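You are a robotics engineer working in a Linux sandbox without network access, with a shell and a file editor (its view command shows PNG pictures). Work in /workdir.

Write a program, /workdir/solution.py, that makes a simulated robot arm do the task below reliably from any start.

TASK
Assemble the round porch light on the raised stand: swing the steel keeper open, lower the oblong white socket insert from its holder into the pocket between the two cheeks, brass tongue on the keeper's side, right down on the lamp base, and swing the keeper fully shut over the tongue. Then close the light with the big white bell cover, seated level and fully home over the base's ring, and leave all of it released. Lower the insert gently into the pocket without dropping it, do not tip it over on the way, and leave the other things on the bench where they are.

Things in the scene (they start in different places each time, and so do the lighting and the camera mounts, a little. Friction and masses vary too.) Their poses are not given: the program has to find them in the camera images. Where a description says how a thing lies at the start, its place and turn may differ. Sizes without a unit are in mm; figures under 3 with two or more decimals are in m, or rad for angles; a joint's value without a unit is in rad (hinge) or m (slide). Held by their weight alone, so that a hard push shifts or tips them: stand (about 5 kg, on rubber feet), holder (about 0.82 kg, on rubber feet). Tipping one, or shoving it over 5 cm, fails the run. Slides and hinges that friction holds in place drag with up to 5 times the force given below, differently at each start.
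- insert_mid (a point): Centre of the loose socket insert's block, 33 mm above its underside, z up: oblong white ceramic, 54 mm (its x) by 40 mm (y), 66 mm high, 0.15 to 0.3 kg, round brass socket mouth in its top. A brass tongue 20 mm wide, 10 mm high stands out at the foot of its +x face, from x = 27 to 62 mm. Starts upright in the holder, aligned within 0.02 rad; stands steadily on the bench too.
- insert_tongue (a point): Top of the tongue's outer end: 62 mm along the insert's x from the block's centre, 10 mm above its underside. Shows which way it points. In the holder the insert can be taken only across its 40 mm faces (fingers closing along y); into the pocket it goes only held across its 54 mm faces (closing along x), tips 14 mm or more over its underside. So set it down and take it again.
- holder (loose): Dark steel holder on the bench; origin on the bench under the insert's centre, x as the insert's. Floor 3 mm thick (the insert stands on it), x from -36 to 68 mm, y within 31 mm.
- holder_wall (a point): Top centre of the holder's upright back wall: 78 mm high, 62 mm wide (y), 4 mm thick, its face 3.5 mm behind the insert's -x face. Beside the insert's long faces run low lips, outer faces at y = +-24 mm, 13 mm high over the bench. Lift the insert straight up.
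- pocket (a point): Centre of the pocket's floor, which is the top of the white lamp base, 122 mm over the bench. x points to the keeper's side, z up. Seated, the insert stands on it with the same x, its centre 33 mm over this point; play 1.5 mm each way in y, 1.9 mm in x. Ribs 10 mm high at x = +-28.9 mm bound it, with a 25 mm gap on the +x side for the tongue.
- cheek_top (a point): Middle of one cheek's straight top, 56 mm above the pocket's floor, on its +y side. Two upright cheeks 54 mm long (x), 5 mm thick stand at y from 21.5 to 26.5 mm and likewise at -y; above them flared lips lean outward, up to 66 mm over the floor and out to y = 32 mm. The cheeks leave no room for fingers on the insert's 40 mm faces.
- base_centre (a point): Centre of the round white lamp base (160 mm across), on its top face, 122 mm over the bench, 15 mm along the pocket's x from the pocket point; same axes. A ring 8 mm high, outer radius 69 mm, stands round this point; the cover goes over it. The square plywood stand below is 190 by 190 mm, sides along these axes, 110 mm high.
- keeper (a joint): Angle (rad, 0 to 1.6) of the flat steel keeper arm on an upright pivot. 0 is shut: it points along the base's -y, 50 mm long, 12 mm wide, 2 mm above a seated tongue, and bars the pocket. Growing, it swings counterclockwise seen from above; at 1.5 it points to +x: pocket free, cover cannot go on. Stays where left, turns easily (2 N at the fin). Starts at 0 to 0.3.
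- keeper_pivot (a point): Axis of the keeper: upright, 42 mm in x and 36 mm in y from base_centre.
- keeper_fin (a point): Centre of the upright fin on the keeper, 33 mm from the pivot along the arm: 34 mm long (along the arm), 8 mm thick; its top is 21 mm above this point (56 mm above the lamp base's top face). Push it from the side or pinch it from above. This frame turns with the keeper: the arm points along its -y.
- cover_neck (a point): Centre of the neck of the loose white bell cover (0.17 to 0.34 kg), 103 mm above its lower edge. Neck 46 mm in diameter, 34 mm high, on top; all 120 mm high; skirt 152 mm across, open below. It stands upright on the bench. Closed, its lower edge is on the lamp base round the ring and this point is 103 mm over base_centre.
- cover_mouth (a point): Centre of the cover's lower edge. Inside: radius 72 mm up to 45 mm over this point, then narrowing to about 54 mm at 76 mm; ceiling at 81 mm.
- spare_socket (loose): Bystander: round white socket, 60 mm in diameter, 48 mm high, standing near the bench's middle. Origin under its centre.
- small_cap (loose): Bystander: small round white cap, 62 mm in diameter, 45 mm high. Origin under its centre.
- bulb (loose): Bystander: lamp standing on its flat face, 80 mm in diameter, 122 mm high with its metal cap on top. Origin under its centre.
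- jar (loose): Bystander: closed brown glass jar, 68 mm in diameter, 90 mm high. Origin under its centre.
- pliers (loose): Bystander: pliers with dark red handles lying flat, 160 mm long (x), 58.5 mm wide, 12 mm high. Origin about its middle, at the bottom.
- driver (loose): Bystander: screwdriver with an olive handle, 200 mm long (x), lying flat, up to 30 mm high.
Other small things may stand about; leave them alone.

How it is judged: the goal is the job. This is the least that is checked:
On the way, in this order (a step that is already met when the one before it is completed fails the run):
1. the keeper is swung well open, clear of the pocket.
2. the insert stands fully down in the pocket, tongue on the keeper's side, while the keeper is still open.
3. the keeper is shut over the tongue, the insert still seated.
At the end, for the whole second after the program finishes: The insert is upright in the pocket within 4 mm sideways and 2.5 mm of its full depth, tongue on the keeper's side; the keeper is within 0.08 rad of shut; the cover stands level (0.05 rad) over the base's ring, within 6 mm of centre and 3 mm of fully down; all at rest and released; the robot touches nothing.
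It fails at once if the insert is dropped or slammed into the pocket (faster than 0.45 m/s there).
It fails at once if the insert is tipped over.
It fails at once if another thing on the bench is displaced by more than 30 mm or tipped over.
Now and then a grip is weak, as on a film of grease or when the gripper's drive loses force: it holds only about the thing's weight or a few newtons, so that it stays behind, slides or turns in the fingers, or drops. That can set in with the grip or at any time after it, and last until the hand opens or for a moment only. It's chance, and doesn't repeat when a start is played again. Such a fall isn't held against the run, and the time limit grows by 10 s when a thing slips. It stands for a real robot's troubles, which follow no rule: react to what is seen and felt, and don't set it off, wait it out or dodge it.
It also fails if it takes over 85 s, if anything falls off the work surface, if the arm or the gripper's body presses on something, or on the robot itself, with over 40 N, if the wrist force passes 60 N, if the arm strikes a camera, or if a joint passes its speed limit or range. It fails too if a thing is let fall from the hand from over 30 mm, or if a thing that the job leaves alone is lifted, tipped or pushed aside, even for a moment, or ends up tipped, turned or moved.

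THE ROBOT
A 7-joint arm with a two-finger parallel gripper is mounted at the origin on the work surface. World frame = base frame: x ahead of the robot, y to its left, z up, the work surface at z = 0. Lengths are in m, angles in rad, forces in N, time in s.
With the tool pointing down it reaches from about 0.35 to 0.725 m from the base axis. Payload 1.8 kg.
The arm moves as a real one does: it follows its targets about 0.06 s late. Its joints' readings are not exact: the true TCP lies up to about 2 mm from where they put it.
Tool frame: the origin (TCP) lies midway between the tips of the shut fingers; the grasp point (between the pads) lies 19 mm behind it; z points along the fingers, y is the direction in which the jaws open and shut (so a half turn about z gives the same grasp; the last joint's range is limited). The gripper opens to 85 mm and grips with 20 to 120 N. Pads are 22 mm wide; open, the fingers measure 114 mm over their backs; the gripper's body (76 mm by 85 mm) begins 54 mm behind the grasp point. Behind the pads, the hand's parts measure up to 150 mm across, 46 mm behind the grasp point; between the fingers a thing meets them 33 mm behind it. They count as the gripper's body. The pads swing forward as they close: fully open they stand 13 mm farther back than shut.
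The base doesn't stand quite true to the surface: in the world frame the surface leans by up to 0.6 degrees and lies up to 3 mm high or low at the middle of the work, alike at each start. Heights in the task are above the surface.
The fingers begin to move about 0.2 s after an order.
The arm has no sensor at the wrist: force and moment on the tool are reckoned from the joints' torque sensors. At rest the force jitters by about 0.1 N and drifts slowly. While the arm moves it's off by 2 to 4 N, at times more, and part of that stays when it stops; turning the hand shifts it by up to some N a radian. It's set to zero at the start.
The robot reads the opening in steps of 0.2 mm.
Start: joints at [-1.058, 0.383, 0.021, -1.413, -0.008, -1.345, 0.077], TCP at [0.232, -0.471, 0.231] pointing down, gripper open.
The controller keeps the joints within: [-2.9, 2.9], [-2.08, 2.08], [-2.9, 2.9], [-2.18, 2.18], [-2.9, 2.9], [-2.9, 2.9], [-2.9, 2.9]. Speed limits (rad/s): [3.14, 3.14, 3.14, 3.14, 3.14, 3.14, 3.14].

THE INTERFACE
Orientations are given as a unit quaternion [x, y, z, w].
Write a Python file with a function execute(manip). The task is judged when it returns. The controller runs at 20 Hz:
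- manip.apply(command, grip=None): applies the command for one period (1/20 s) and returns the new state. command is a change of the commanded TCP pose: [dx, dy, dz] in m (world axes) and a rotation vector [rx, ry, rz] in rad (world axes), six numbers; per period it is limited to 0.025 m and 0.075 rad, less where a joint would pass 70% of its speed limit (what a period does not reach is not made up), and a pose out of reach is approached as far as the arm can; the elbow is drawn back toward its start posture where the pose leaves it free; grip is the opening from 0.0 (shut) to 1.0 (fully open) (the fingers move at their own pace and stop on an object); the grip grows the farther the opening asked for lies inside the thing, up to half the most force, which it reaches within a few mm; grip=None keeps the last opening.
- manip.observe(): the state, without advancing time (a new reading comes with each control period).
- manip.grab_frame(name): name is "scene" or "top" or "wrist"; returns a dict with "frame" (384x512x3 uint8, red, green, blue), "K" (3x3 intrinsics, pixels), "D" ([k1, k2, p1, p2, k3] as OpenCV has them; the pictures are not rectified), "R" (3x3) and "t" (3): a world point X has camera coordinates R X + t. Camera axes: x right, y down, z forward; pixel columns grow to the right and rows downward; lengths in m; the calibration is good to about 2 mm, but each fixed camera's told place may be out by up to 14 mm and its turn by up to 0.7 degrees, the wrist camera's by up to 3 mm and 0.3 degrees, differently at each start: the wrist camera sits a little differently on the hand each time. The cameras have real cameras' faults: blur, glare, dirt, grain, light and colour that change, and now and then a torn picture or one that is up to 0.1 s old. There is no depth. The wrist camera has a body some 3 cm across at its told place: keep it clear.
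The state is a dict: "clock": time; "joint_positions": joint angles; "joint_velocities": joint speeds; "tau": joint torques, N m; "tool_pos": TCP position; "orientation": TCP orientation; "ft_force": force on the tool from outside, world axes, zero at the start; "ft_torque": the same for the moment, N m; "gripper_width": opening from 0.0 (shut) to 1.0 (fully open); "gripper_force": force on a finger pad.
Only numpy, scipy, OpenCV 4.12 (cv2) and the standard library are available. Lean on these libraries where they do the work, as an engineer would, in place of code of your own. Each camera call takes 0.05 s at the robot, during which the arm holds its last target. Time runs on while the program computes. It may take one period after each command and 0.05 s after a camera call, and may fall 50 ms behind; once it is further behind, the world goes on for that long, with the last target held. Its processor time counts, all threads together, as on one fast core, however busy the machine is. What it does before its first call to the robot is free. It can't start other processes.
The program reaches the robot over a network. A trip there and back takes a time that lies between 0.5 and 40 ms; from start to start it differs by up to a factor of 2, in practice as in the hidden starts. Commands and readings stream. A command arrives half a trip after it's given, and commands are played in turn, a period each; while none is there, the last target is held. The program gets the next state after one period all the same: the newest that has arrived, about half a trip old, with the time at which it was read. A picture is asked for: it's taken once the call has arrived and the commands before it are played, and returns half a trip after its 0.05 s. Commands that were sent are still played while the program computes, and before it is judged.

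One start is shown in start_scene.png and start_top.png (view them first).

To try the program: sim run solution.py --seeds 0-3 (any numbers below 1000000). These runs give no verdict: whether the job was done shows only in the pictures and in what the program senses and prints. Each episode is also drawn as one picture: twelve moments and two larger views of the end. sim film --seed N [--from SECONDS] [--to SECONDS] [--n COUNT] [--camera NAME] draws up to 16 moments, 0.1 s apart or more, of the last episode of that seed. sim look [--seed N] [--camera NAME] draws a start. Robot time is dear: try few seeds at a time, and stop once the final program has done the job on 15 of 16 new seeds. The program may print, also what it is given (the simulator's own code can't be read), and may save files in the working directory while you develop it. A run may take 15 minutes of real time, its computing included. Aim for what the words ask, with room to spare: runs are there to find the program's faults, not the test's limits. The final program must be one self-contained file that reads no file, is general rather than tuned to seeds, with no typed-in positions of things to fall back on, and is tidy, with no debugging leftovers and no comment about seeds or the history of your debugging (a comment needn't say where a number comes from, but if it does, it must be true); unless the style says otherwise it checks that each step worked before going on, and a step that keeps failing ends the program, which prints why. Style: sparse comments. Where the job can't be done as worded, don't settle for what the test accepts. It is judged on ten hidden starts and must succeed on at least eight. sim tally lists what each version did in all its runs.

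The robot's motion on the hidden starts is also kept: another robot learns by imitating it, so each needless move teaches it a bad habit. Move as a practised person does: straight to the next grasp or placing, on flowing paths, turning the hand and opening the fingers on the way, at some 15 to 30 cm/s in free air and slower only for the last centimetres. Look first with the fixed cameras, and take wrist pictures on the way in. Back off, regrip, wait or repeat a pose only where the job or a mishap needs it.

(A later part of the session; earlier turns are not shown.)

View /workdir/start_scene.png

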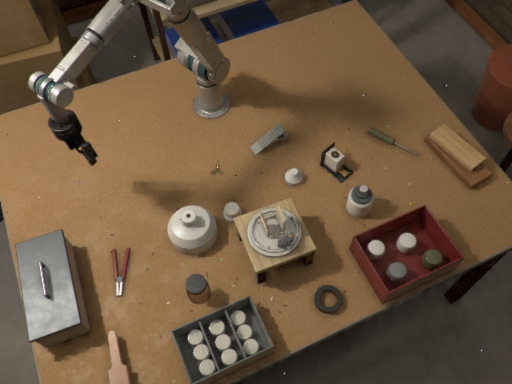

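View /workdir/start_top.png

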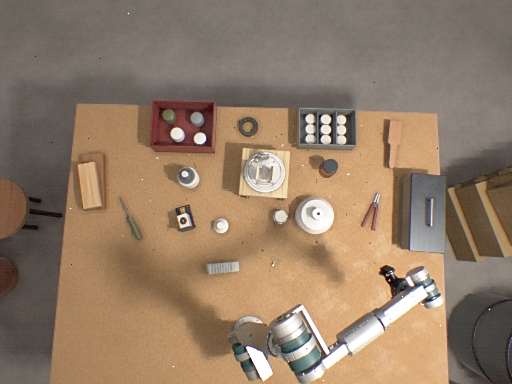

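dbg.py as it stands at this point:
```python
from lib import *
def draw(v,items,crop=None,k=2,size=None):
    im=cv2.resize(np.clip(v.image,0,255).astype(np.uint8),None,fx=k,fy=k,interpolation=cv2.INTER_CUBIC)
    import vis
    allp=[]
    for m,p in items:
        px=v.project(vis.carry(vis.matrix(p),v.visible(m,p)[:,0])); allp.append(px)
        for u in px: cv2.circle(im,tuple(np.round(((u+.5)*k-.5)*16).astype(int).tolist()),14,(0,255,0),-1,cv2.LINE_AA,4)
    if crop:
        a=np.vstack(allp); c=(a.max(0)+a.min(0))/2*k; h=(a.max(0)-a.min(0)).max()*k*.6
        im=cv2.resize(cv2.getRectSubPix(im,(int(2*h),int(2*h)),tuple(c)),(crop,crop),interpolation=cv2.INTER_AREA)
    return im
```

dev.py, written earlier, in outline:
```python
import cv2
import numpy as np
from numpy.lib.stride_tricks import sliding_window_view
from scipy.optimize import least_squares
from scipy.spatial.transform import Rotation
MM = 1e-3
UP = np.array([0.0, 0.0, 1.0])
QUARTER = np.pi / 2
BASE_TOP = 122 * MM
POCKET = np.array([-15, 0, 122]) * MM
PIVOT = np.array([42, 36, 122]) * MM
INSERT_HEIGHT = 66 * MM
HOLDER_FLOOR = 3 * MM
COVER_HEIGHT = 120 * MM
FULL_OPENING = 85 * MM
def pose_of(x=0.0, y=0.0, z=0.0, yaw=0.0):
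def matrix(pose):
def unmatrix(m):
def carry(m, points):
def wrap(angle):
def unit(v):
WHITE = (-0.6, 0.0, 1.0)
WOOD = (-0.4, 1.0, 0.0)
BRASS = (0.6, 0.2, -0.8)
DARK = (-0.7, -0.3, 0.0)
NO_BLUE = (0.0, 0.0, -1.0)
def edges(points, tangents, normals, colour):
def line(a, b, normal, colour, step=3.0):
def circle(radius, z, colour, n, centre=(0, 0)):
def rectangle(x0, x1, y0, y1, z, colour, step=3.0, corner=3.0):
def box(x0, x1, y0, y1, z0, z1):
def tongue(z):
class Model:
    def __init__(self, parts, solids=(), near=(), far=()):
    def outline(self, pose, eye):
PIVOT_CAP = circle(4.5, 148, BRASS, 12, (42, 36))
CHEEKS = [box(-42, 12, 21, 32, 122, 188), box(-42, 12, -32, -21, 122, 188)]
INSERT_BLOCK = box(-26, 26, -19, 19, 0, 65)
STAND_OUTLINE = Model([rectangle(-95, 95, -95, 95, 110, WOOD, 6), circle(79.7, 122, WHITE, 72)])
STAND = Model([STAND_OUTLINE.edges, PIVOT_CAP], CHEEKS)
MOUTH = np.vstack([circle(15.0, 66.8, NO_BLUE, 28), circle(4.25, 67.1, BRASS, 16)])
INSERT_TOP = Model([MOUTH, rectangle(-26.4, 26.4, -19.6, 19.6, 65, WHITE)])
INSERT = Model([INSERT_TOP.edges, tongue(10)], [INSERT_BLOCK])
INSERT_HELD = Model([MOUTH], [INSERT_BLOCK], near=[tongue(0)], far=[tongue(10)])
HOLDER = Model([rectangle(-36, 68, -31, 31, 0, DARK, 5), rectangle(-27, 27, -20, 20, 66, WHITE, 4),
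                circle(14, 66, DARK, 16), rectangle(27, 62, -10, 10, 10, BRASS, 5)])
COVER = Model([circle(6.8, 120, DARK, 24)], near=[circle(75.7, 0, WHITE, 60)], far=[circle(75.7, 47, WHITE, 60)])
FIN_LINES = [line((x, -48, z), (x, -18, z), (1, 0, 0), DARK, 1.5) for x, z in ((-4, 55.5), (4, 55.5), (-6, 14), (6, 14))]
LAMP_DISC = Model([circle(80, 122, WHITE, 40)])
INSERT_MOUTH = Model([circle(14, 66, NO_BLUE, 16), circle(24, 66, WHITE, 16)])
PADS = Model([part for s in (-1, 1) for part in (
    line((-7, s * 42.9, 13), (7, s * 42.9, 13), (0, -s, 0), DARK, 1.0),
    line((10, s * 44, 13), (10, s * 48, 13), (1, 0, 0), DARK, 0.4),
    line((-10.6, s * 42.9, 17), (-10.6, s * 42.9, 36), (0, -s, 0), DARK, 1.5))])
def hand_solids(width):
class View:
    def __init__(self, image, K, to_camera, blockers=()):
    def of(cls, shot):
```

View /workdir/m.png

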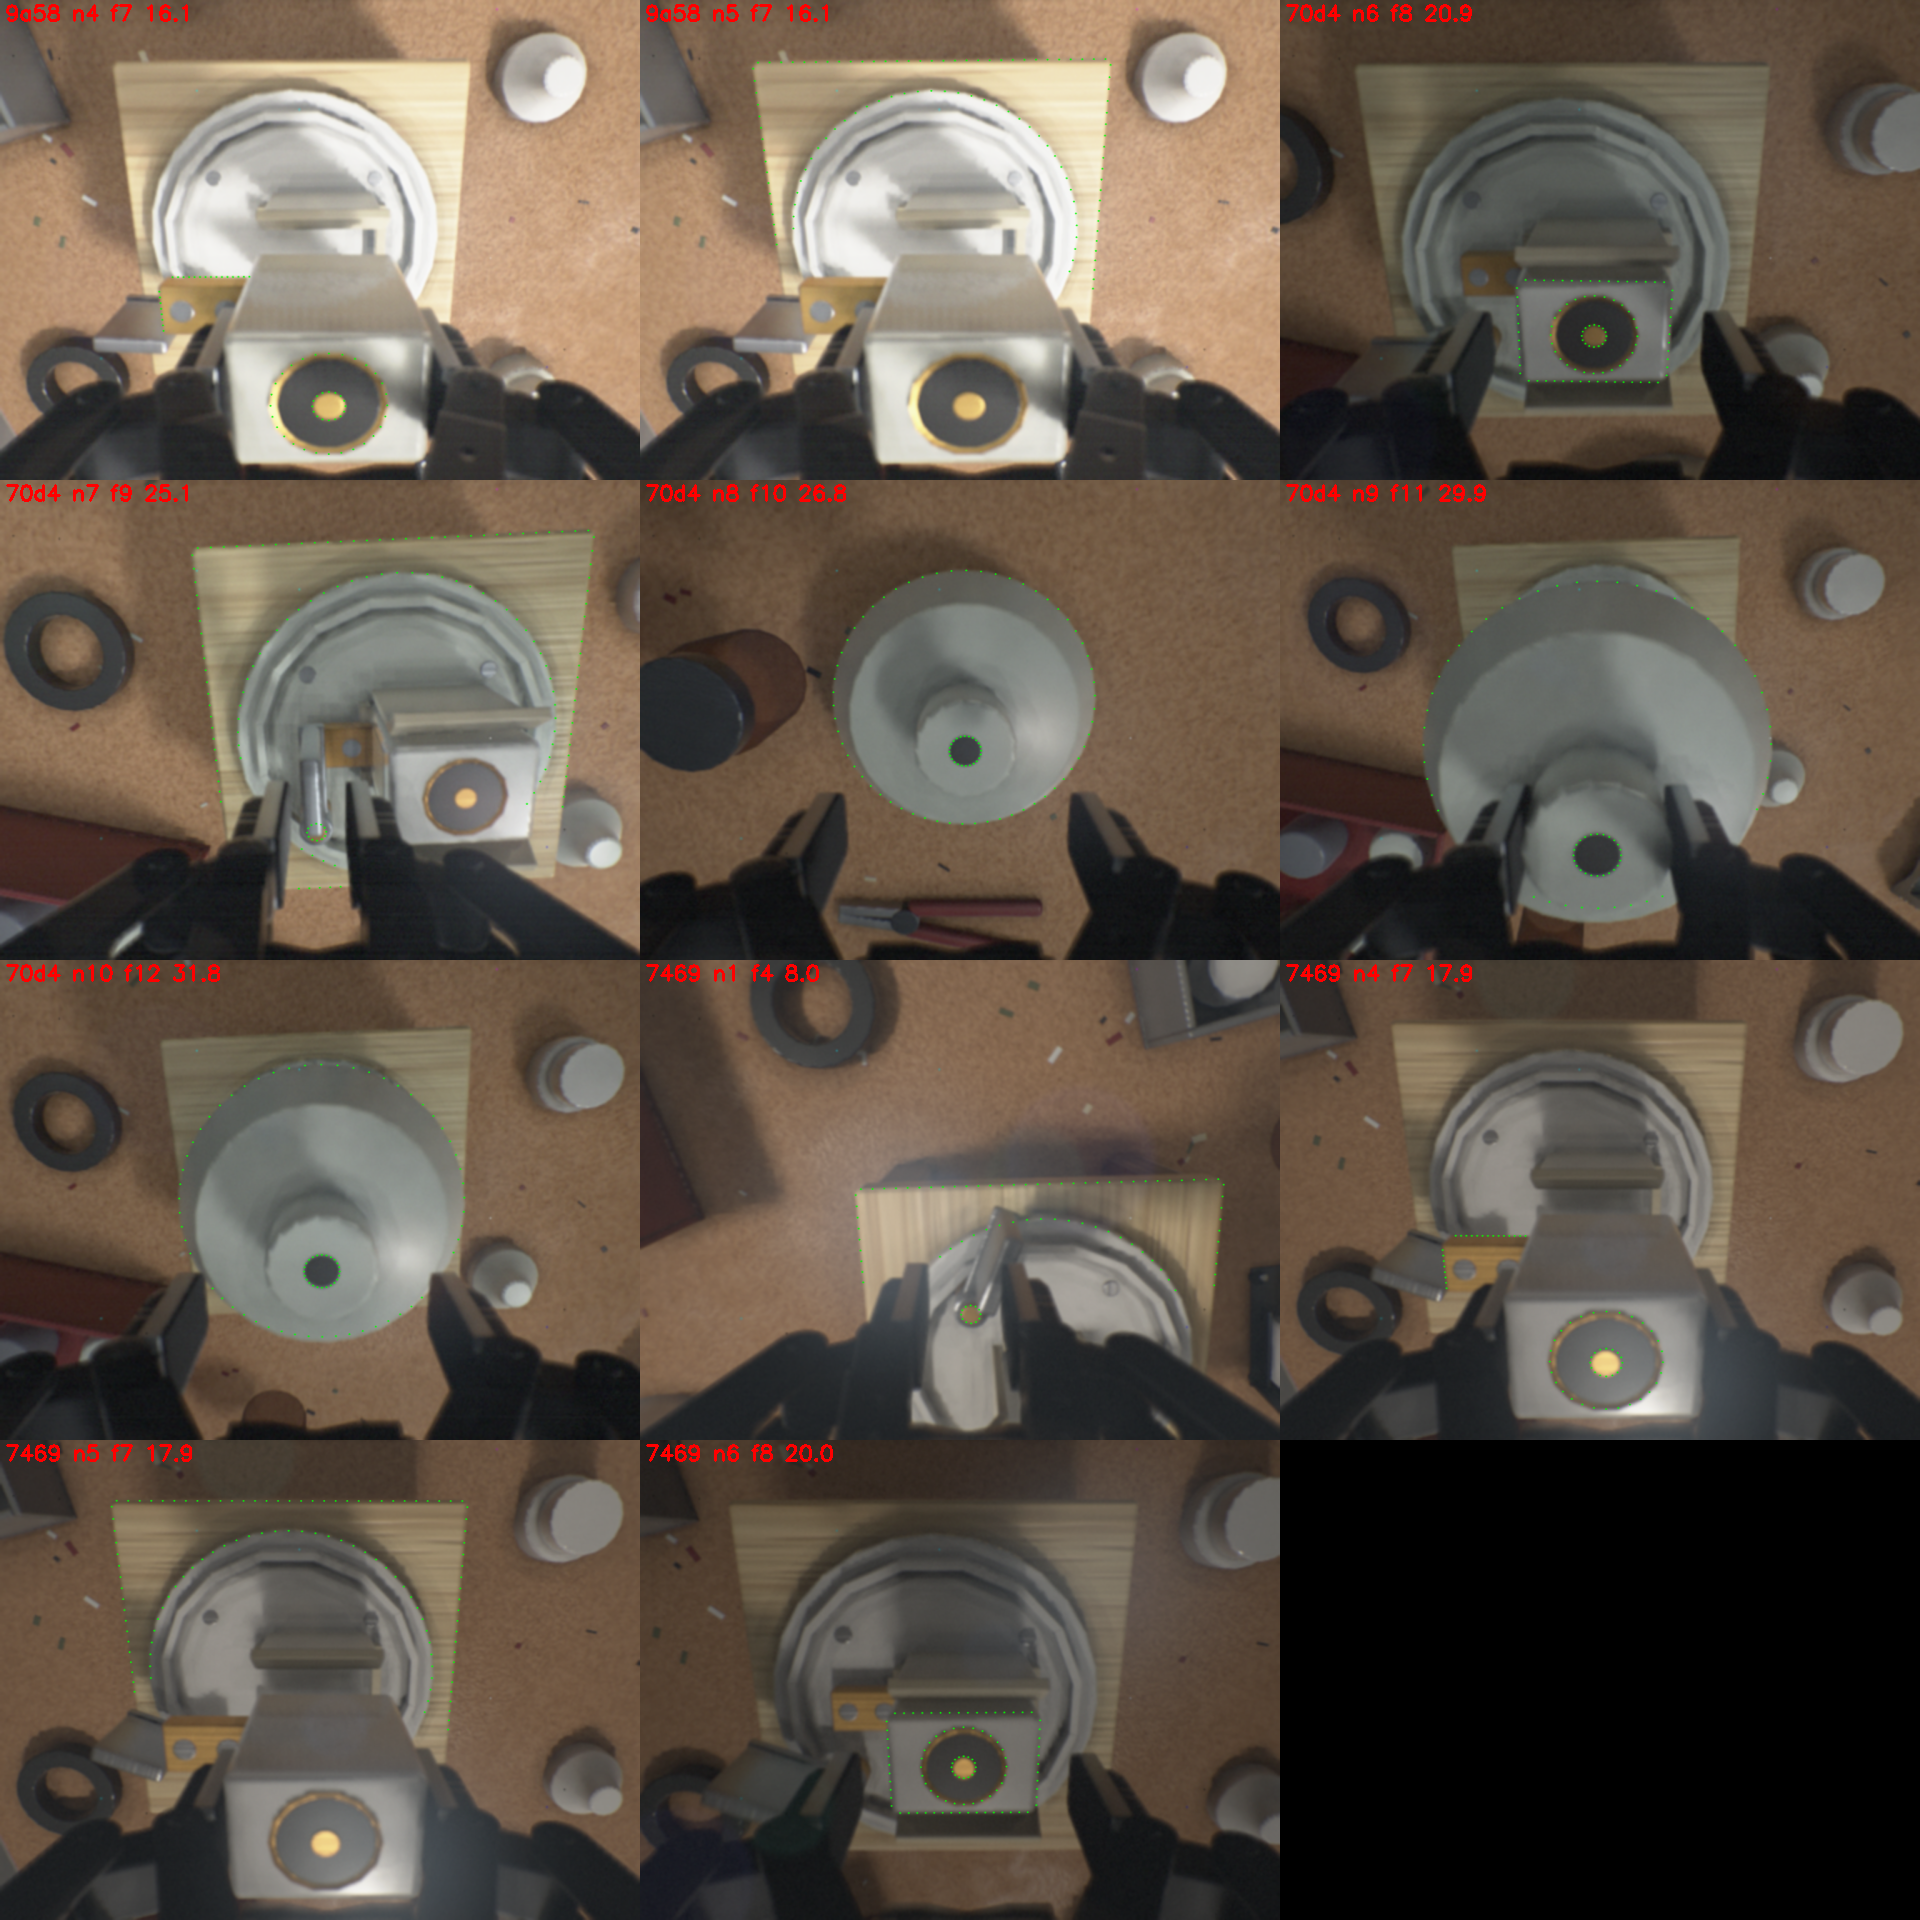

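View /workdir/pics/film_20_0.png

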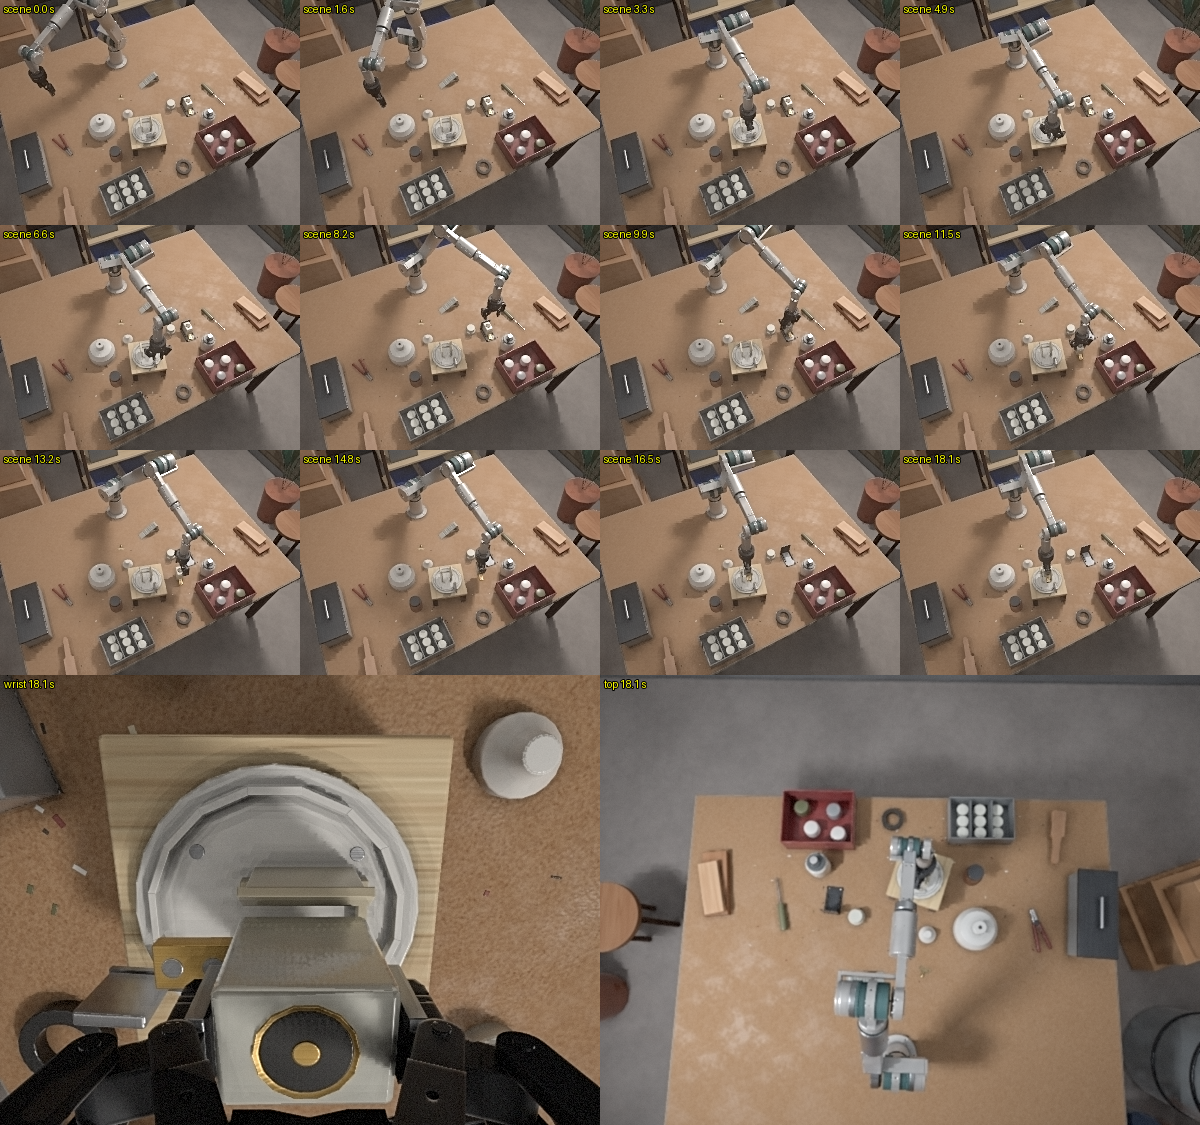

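```bash
cd /workdir; cat > t8.py <<'E'
from dbg import *
import dev,sys
from dev import *
sys.modules['vis']=dev
np.set_printoptions(precision=2,suppress=True,linewidth=170)
for tag,a,b in(('9a58',16.5,17),('8048',16.2,17),('70d4',20,20.4)):
    log,fr,notes=pickle.load(open(f'd/r_{tag}.pkl','rb'))
    for s,*_ in log:
        if a<s['clock']<b: print(tag,s['ft_force'],s['ft_torque'])
def calib(V,P,mk,x,reach=4,signed=True):
  x=np.array(x,float)
  for it in range(4):
    obs=[]
    for v,p in zip(V,P):
        m=mk(x);rows=m.edges;px,n,con=v.profiles(rows,p,reach);c=np.einsum('nkc,nc->nk',con,rows[:,3]);k=c.argmax(1)/2-reach
        vis_=v.visible(m,p); ok=(rows[:,None,0]==vis_[None,:,0]).all(2).any(1)&(c.max(1)>4)
        obs.append((px+n*k[:,None],n*ok[:,None]))
    f=lambda x:np.concatenate([((v.project(carry(matrix(p),mk(x).edges[:,0]))-t)*n).sum(1) for v,p,(t,n) in zip(V,P,obs)])
    s=least_squares(f,x,loss='cauchy',f_scale=.7);x=s.x
  return x,np.median(np.abs(s.fun[s.fun!=0]))
log,fr=pickle.load(open('d/survey.pkl','rb'))
mount=View.of(fr[0]).to_camera@hand_matrix(fr[0]['s']); true=mount@matrix(np.array([-1.2,-1.9,1.3,1.5,0,0])*1e-3)
def sv(i):
    v=View.of(fr[i]); hand=np.linalg.inv(v.to_camera)@mount
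    return View(v.image,v.K,true@np.linalg.inv(hand),[(hand,hand_solids(fr[i]['s']['gripper_width']*.085))])
V=[sv(i) for i in (0,1,6,7,11)];P=[pose_of(.4448,-.275,0)]*5
print('hole',calib(V[:3],P,lambda x:Model([circle(x[0],x[1],DARK,30,x[2:])]),[6.8,119,0,0],6))
print('foot',calib(V[2:],P,lambda x:Model([],near=[circle(x[0],x[1],WHITE,90)]),[76,0]))
print('skirt',calib(V,P,lambda x:Model([],far=[circle(x[0],x[1],WHITE,90,x[2:])]),[76,46,0,0]))
print('shoulder',calib(V,P,lambda x:Model([circle(x[0],x[1],(.3,.3,.3),90,x[2:])]),[59,79,0,0],6))
V=[sv(i) for i in range(6,12)];P=[pose_of(.6186,-.0703,0,-.294)]*6
print('disc near',calib(V,P,lambda x:Model([],CHEEKS,near=[circle(x[0],x[1],WHITE,90)]),[80,114]))
print('disc far',calib(V,P,lambda x:Model([],CHEEKS,far=[circle(x[0],x[1],WHITE,90,x[2:])]),[80,116,0,0]))
log,fr,notes=pickle.load(open('d/r_70d4.pkl','rb'))
I=[]
for n in (6,7):
    i,name,pose,T,bl=notes[n]; v=View.of(fr[i]); v=View(v.image,v.K,T,bl)
    s,q=v.fit(STAND,notes[5][2],STANDING); p0,_=v.find(INSERT,notes[6][2],.005,[.26]);p,q2=v.fit(INSERT_HELD,p0,STANDING); print(unmatrix(np.linalg.inv(matrix(s))@matrix(p))*1e3,q,q2)
    I.append(cv2.resize(fr[i]['frame'][60:360,100:450],None,fx=2.7,fy=2.7,interpolation=cv2.INTER_CUBIC))
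save('m.png',np.clip(np.hstack(I)*1.6,0,255).astype(np.uint8))
E
python3 t8.py
```

View /workdir/m.png

```text
9a58 [ 4.6  -3.25 -2.71] [-0.54 -0.76 -0.02]
9a58 [ 4.24 -1.89 -2.16] [-0.33 -0.69  0.02]
9a58 [ 3.36 -2.66 -2.37] [-0.44 -0.55 -0.04]
9a58 [ 4.38 -1.47 -1.98] [-0.48 -0.62  0.  ]
9a58 [ 2.11 -1.03 11.28] [ 0.15 -0.11  0.08]
9a58 [-1.47 -0.58 23.54] [0.68 0.43 0.16]
8048 [ 3.68 -2.04 -1.62] [-0.29 -0.66  0.02]
8048 [ 3.92 -4.7  -1.22] [-0.62 -0.67  0.02]
8048 [ 2.95 -2.82 -0.8 ] [-0.47 -0.54 -0.04]
8048 [ 2.98 -3.03 -3.03] [-0.45 -0.49 -0.02]
8048 [ 1.94 -1.77 16.92] [ 0.19 -0.44  0.01]
8048 [ 1.76 -2.99 17.16] [-0.05 -0.22  0.06]
70d4 [-0.72 -0.03 -2.14] [ 0.03  0.02 -0.06]
70d4 [-0.82  0.02 -2.86] [ 0.07  0.03 -0.07]
70d4 [-0.61  1.41 -2.06] [ 0.05  0.01 -0.05]
70d4 [0.2  0.1  4.55] [ 0.15  0.13 -0.03]
70d4 [-0.75  0.42  3.15] [ 0.16  0.1  -0.09]
70d4 [-0.62  0.66  2.65] [ 0.19  0.08 -0.06]
70d4 [-0.54  1.12  2.51] [ 0.3   0.09 -0.07]
70d4 [-0.26  1.26  2.65] [ 0.29  0.07 -0.07]
hole (array([  6.82, 114.53,  -0.86,  -0.98]), np.float64(0.4699952094280402))
foot (array([75.43, -4.89]), np.float64(0.5065706929065201))
skirt (array([76.3 , 44.29, -0.24, -0.4 ]), np.float64(0.4576304115618244))
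shoulder (array([60.32, 73.89, -0.26, -0.33]), np.float64(0.5037014691884956))
disc near (array([ 80.77, 125.12]), np.float64(0.46604076840355635))
disc far (array([ 80.2 , 116.01,  -0.23,  -0.2 ]), np.float64(0.4885230120630051))
[-14.55  -1.27 124.76  -0.32   4.24  -2.13] 0.8794326241134752 0.8311688311688312
[-13.64  -0.98 124.8    5.09  10.34  -0.11] 0.7887323943661971 0.5915492957746479
```

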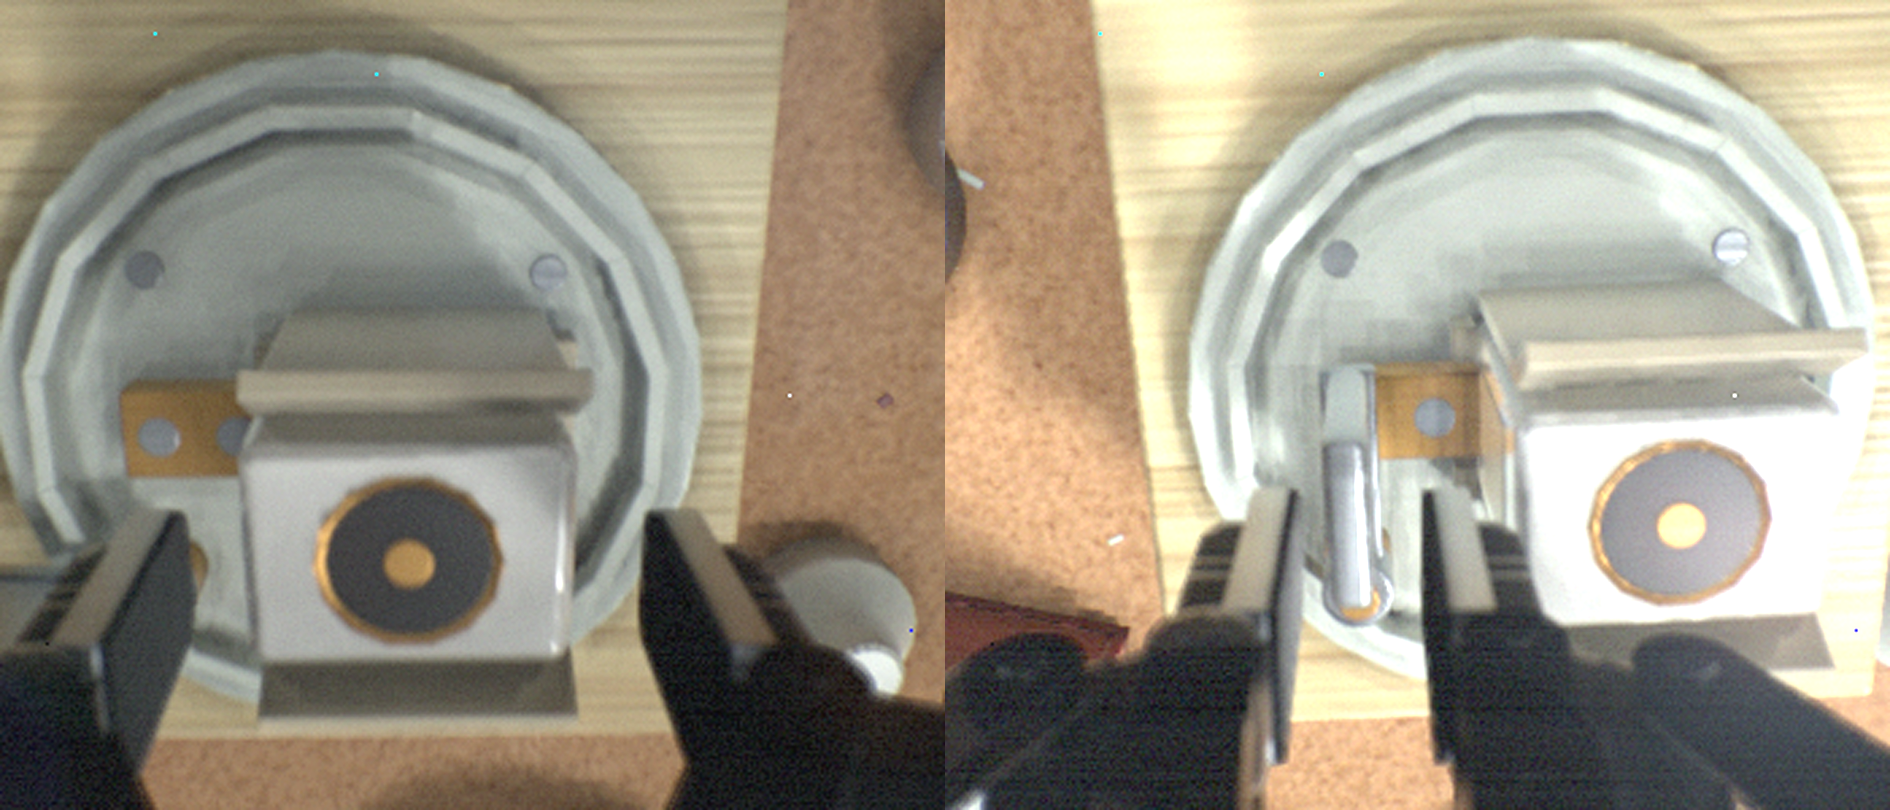

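```bash
cd /workdir; cat dev.py > touch.py; cat >> touch.py <<'E'
def NOTE(*a): return ''
def execute(m):
    j=Job.__new__(Job); j.manip=m; j.arm=a=Arm(m); j.stand=pose_of(.6186,-.0703,-.003,-.294)
    for n,p in (('cover top',(.4448-.012,-.275,.120)),('bench by cover',(.36,-.19,0)),('plywood',(*j.on_stand([-.08,-.08,0])[:2],.11)),('base',(*j.on_stand([.025,-.035,0])[:2],.122)),('bench',(.62,.135,0)),('insert',(.5305,.2467,.069))):
        j.go(pose_of(p[0],p[1],p[2]+.02,-.294),opening=1e-6); a.run()
        a.move(pose_of(z=-.034),.015,ramp=.1); L=[]
        while len(a.plan):
            a.step(True); L.append((a.position[2],a.state['ft_force'][2]))
            if len(L)>10 and a.push[2]>6: break
        print(n,np.round((np.array(L[-4:])-[p[2],L[-7][1]])*[1e3,1],1).tolist())
        a.halt(); j.rise(p[2]+.03)
E
sim run touch.py --seeds 0
```

```text
seed 0: ran (23.81 s)
  peaks (forces smoothed over 0.04 s; joint_speed as a share of its limit): {'wrist_N': 18.96, 'joint_speed': 0.29}
  printed:
    cover top [[-2.9, 0.4], [-3.6, 1.5], [-3.9, 5.4], [-3.9, 8.1]]
    bench by cover [[-2.9, -0.5], [-3.7, -0.9], [-3.8, 3.9], [-4.0, 17.0]]
    plywood [[-2.3, -0.6], [-3.0, 1.6], [-3.0, 4.2], [-3.1, 6.3]]
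    base [[-1.8, -2.1], [-2.5, -1.1], [-2.6, 4.9], [-2.6, 7.5]]
    bench [[-1.9, -1.5], [-2.3, 0.0], [-2.4, 1.6], [-2.4, 6.3]]
    insert [[-1.2, 1.2], [-2.0, 0.7], [-2.3, 3.5], [-2.3, 7.4]]
seed 0 drawn, picture: /workdir/pics/film_21_0.png
1 run
```

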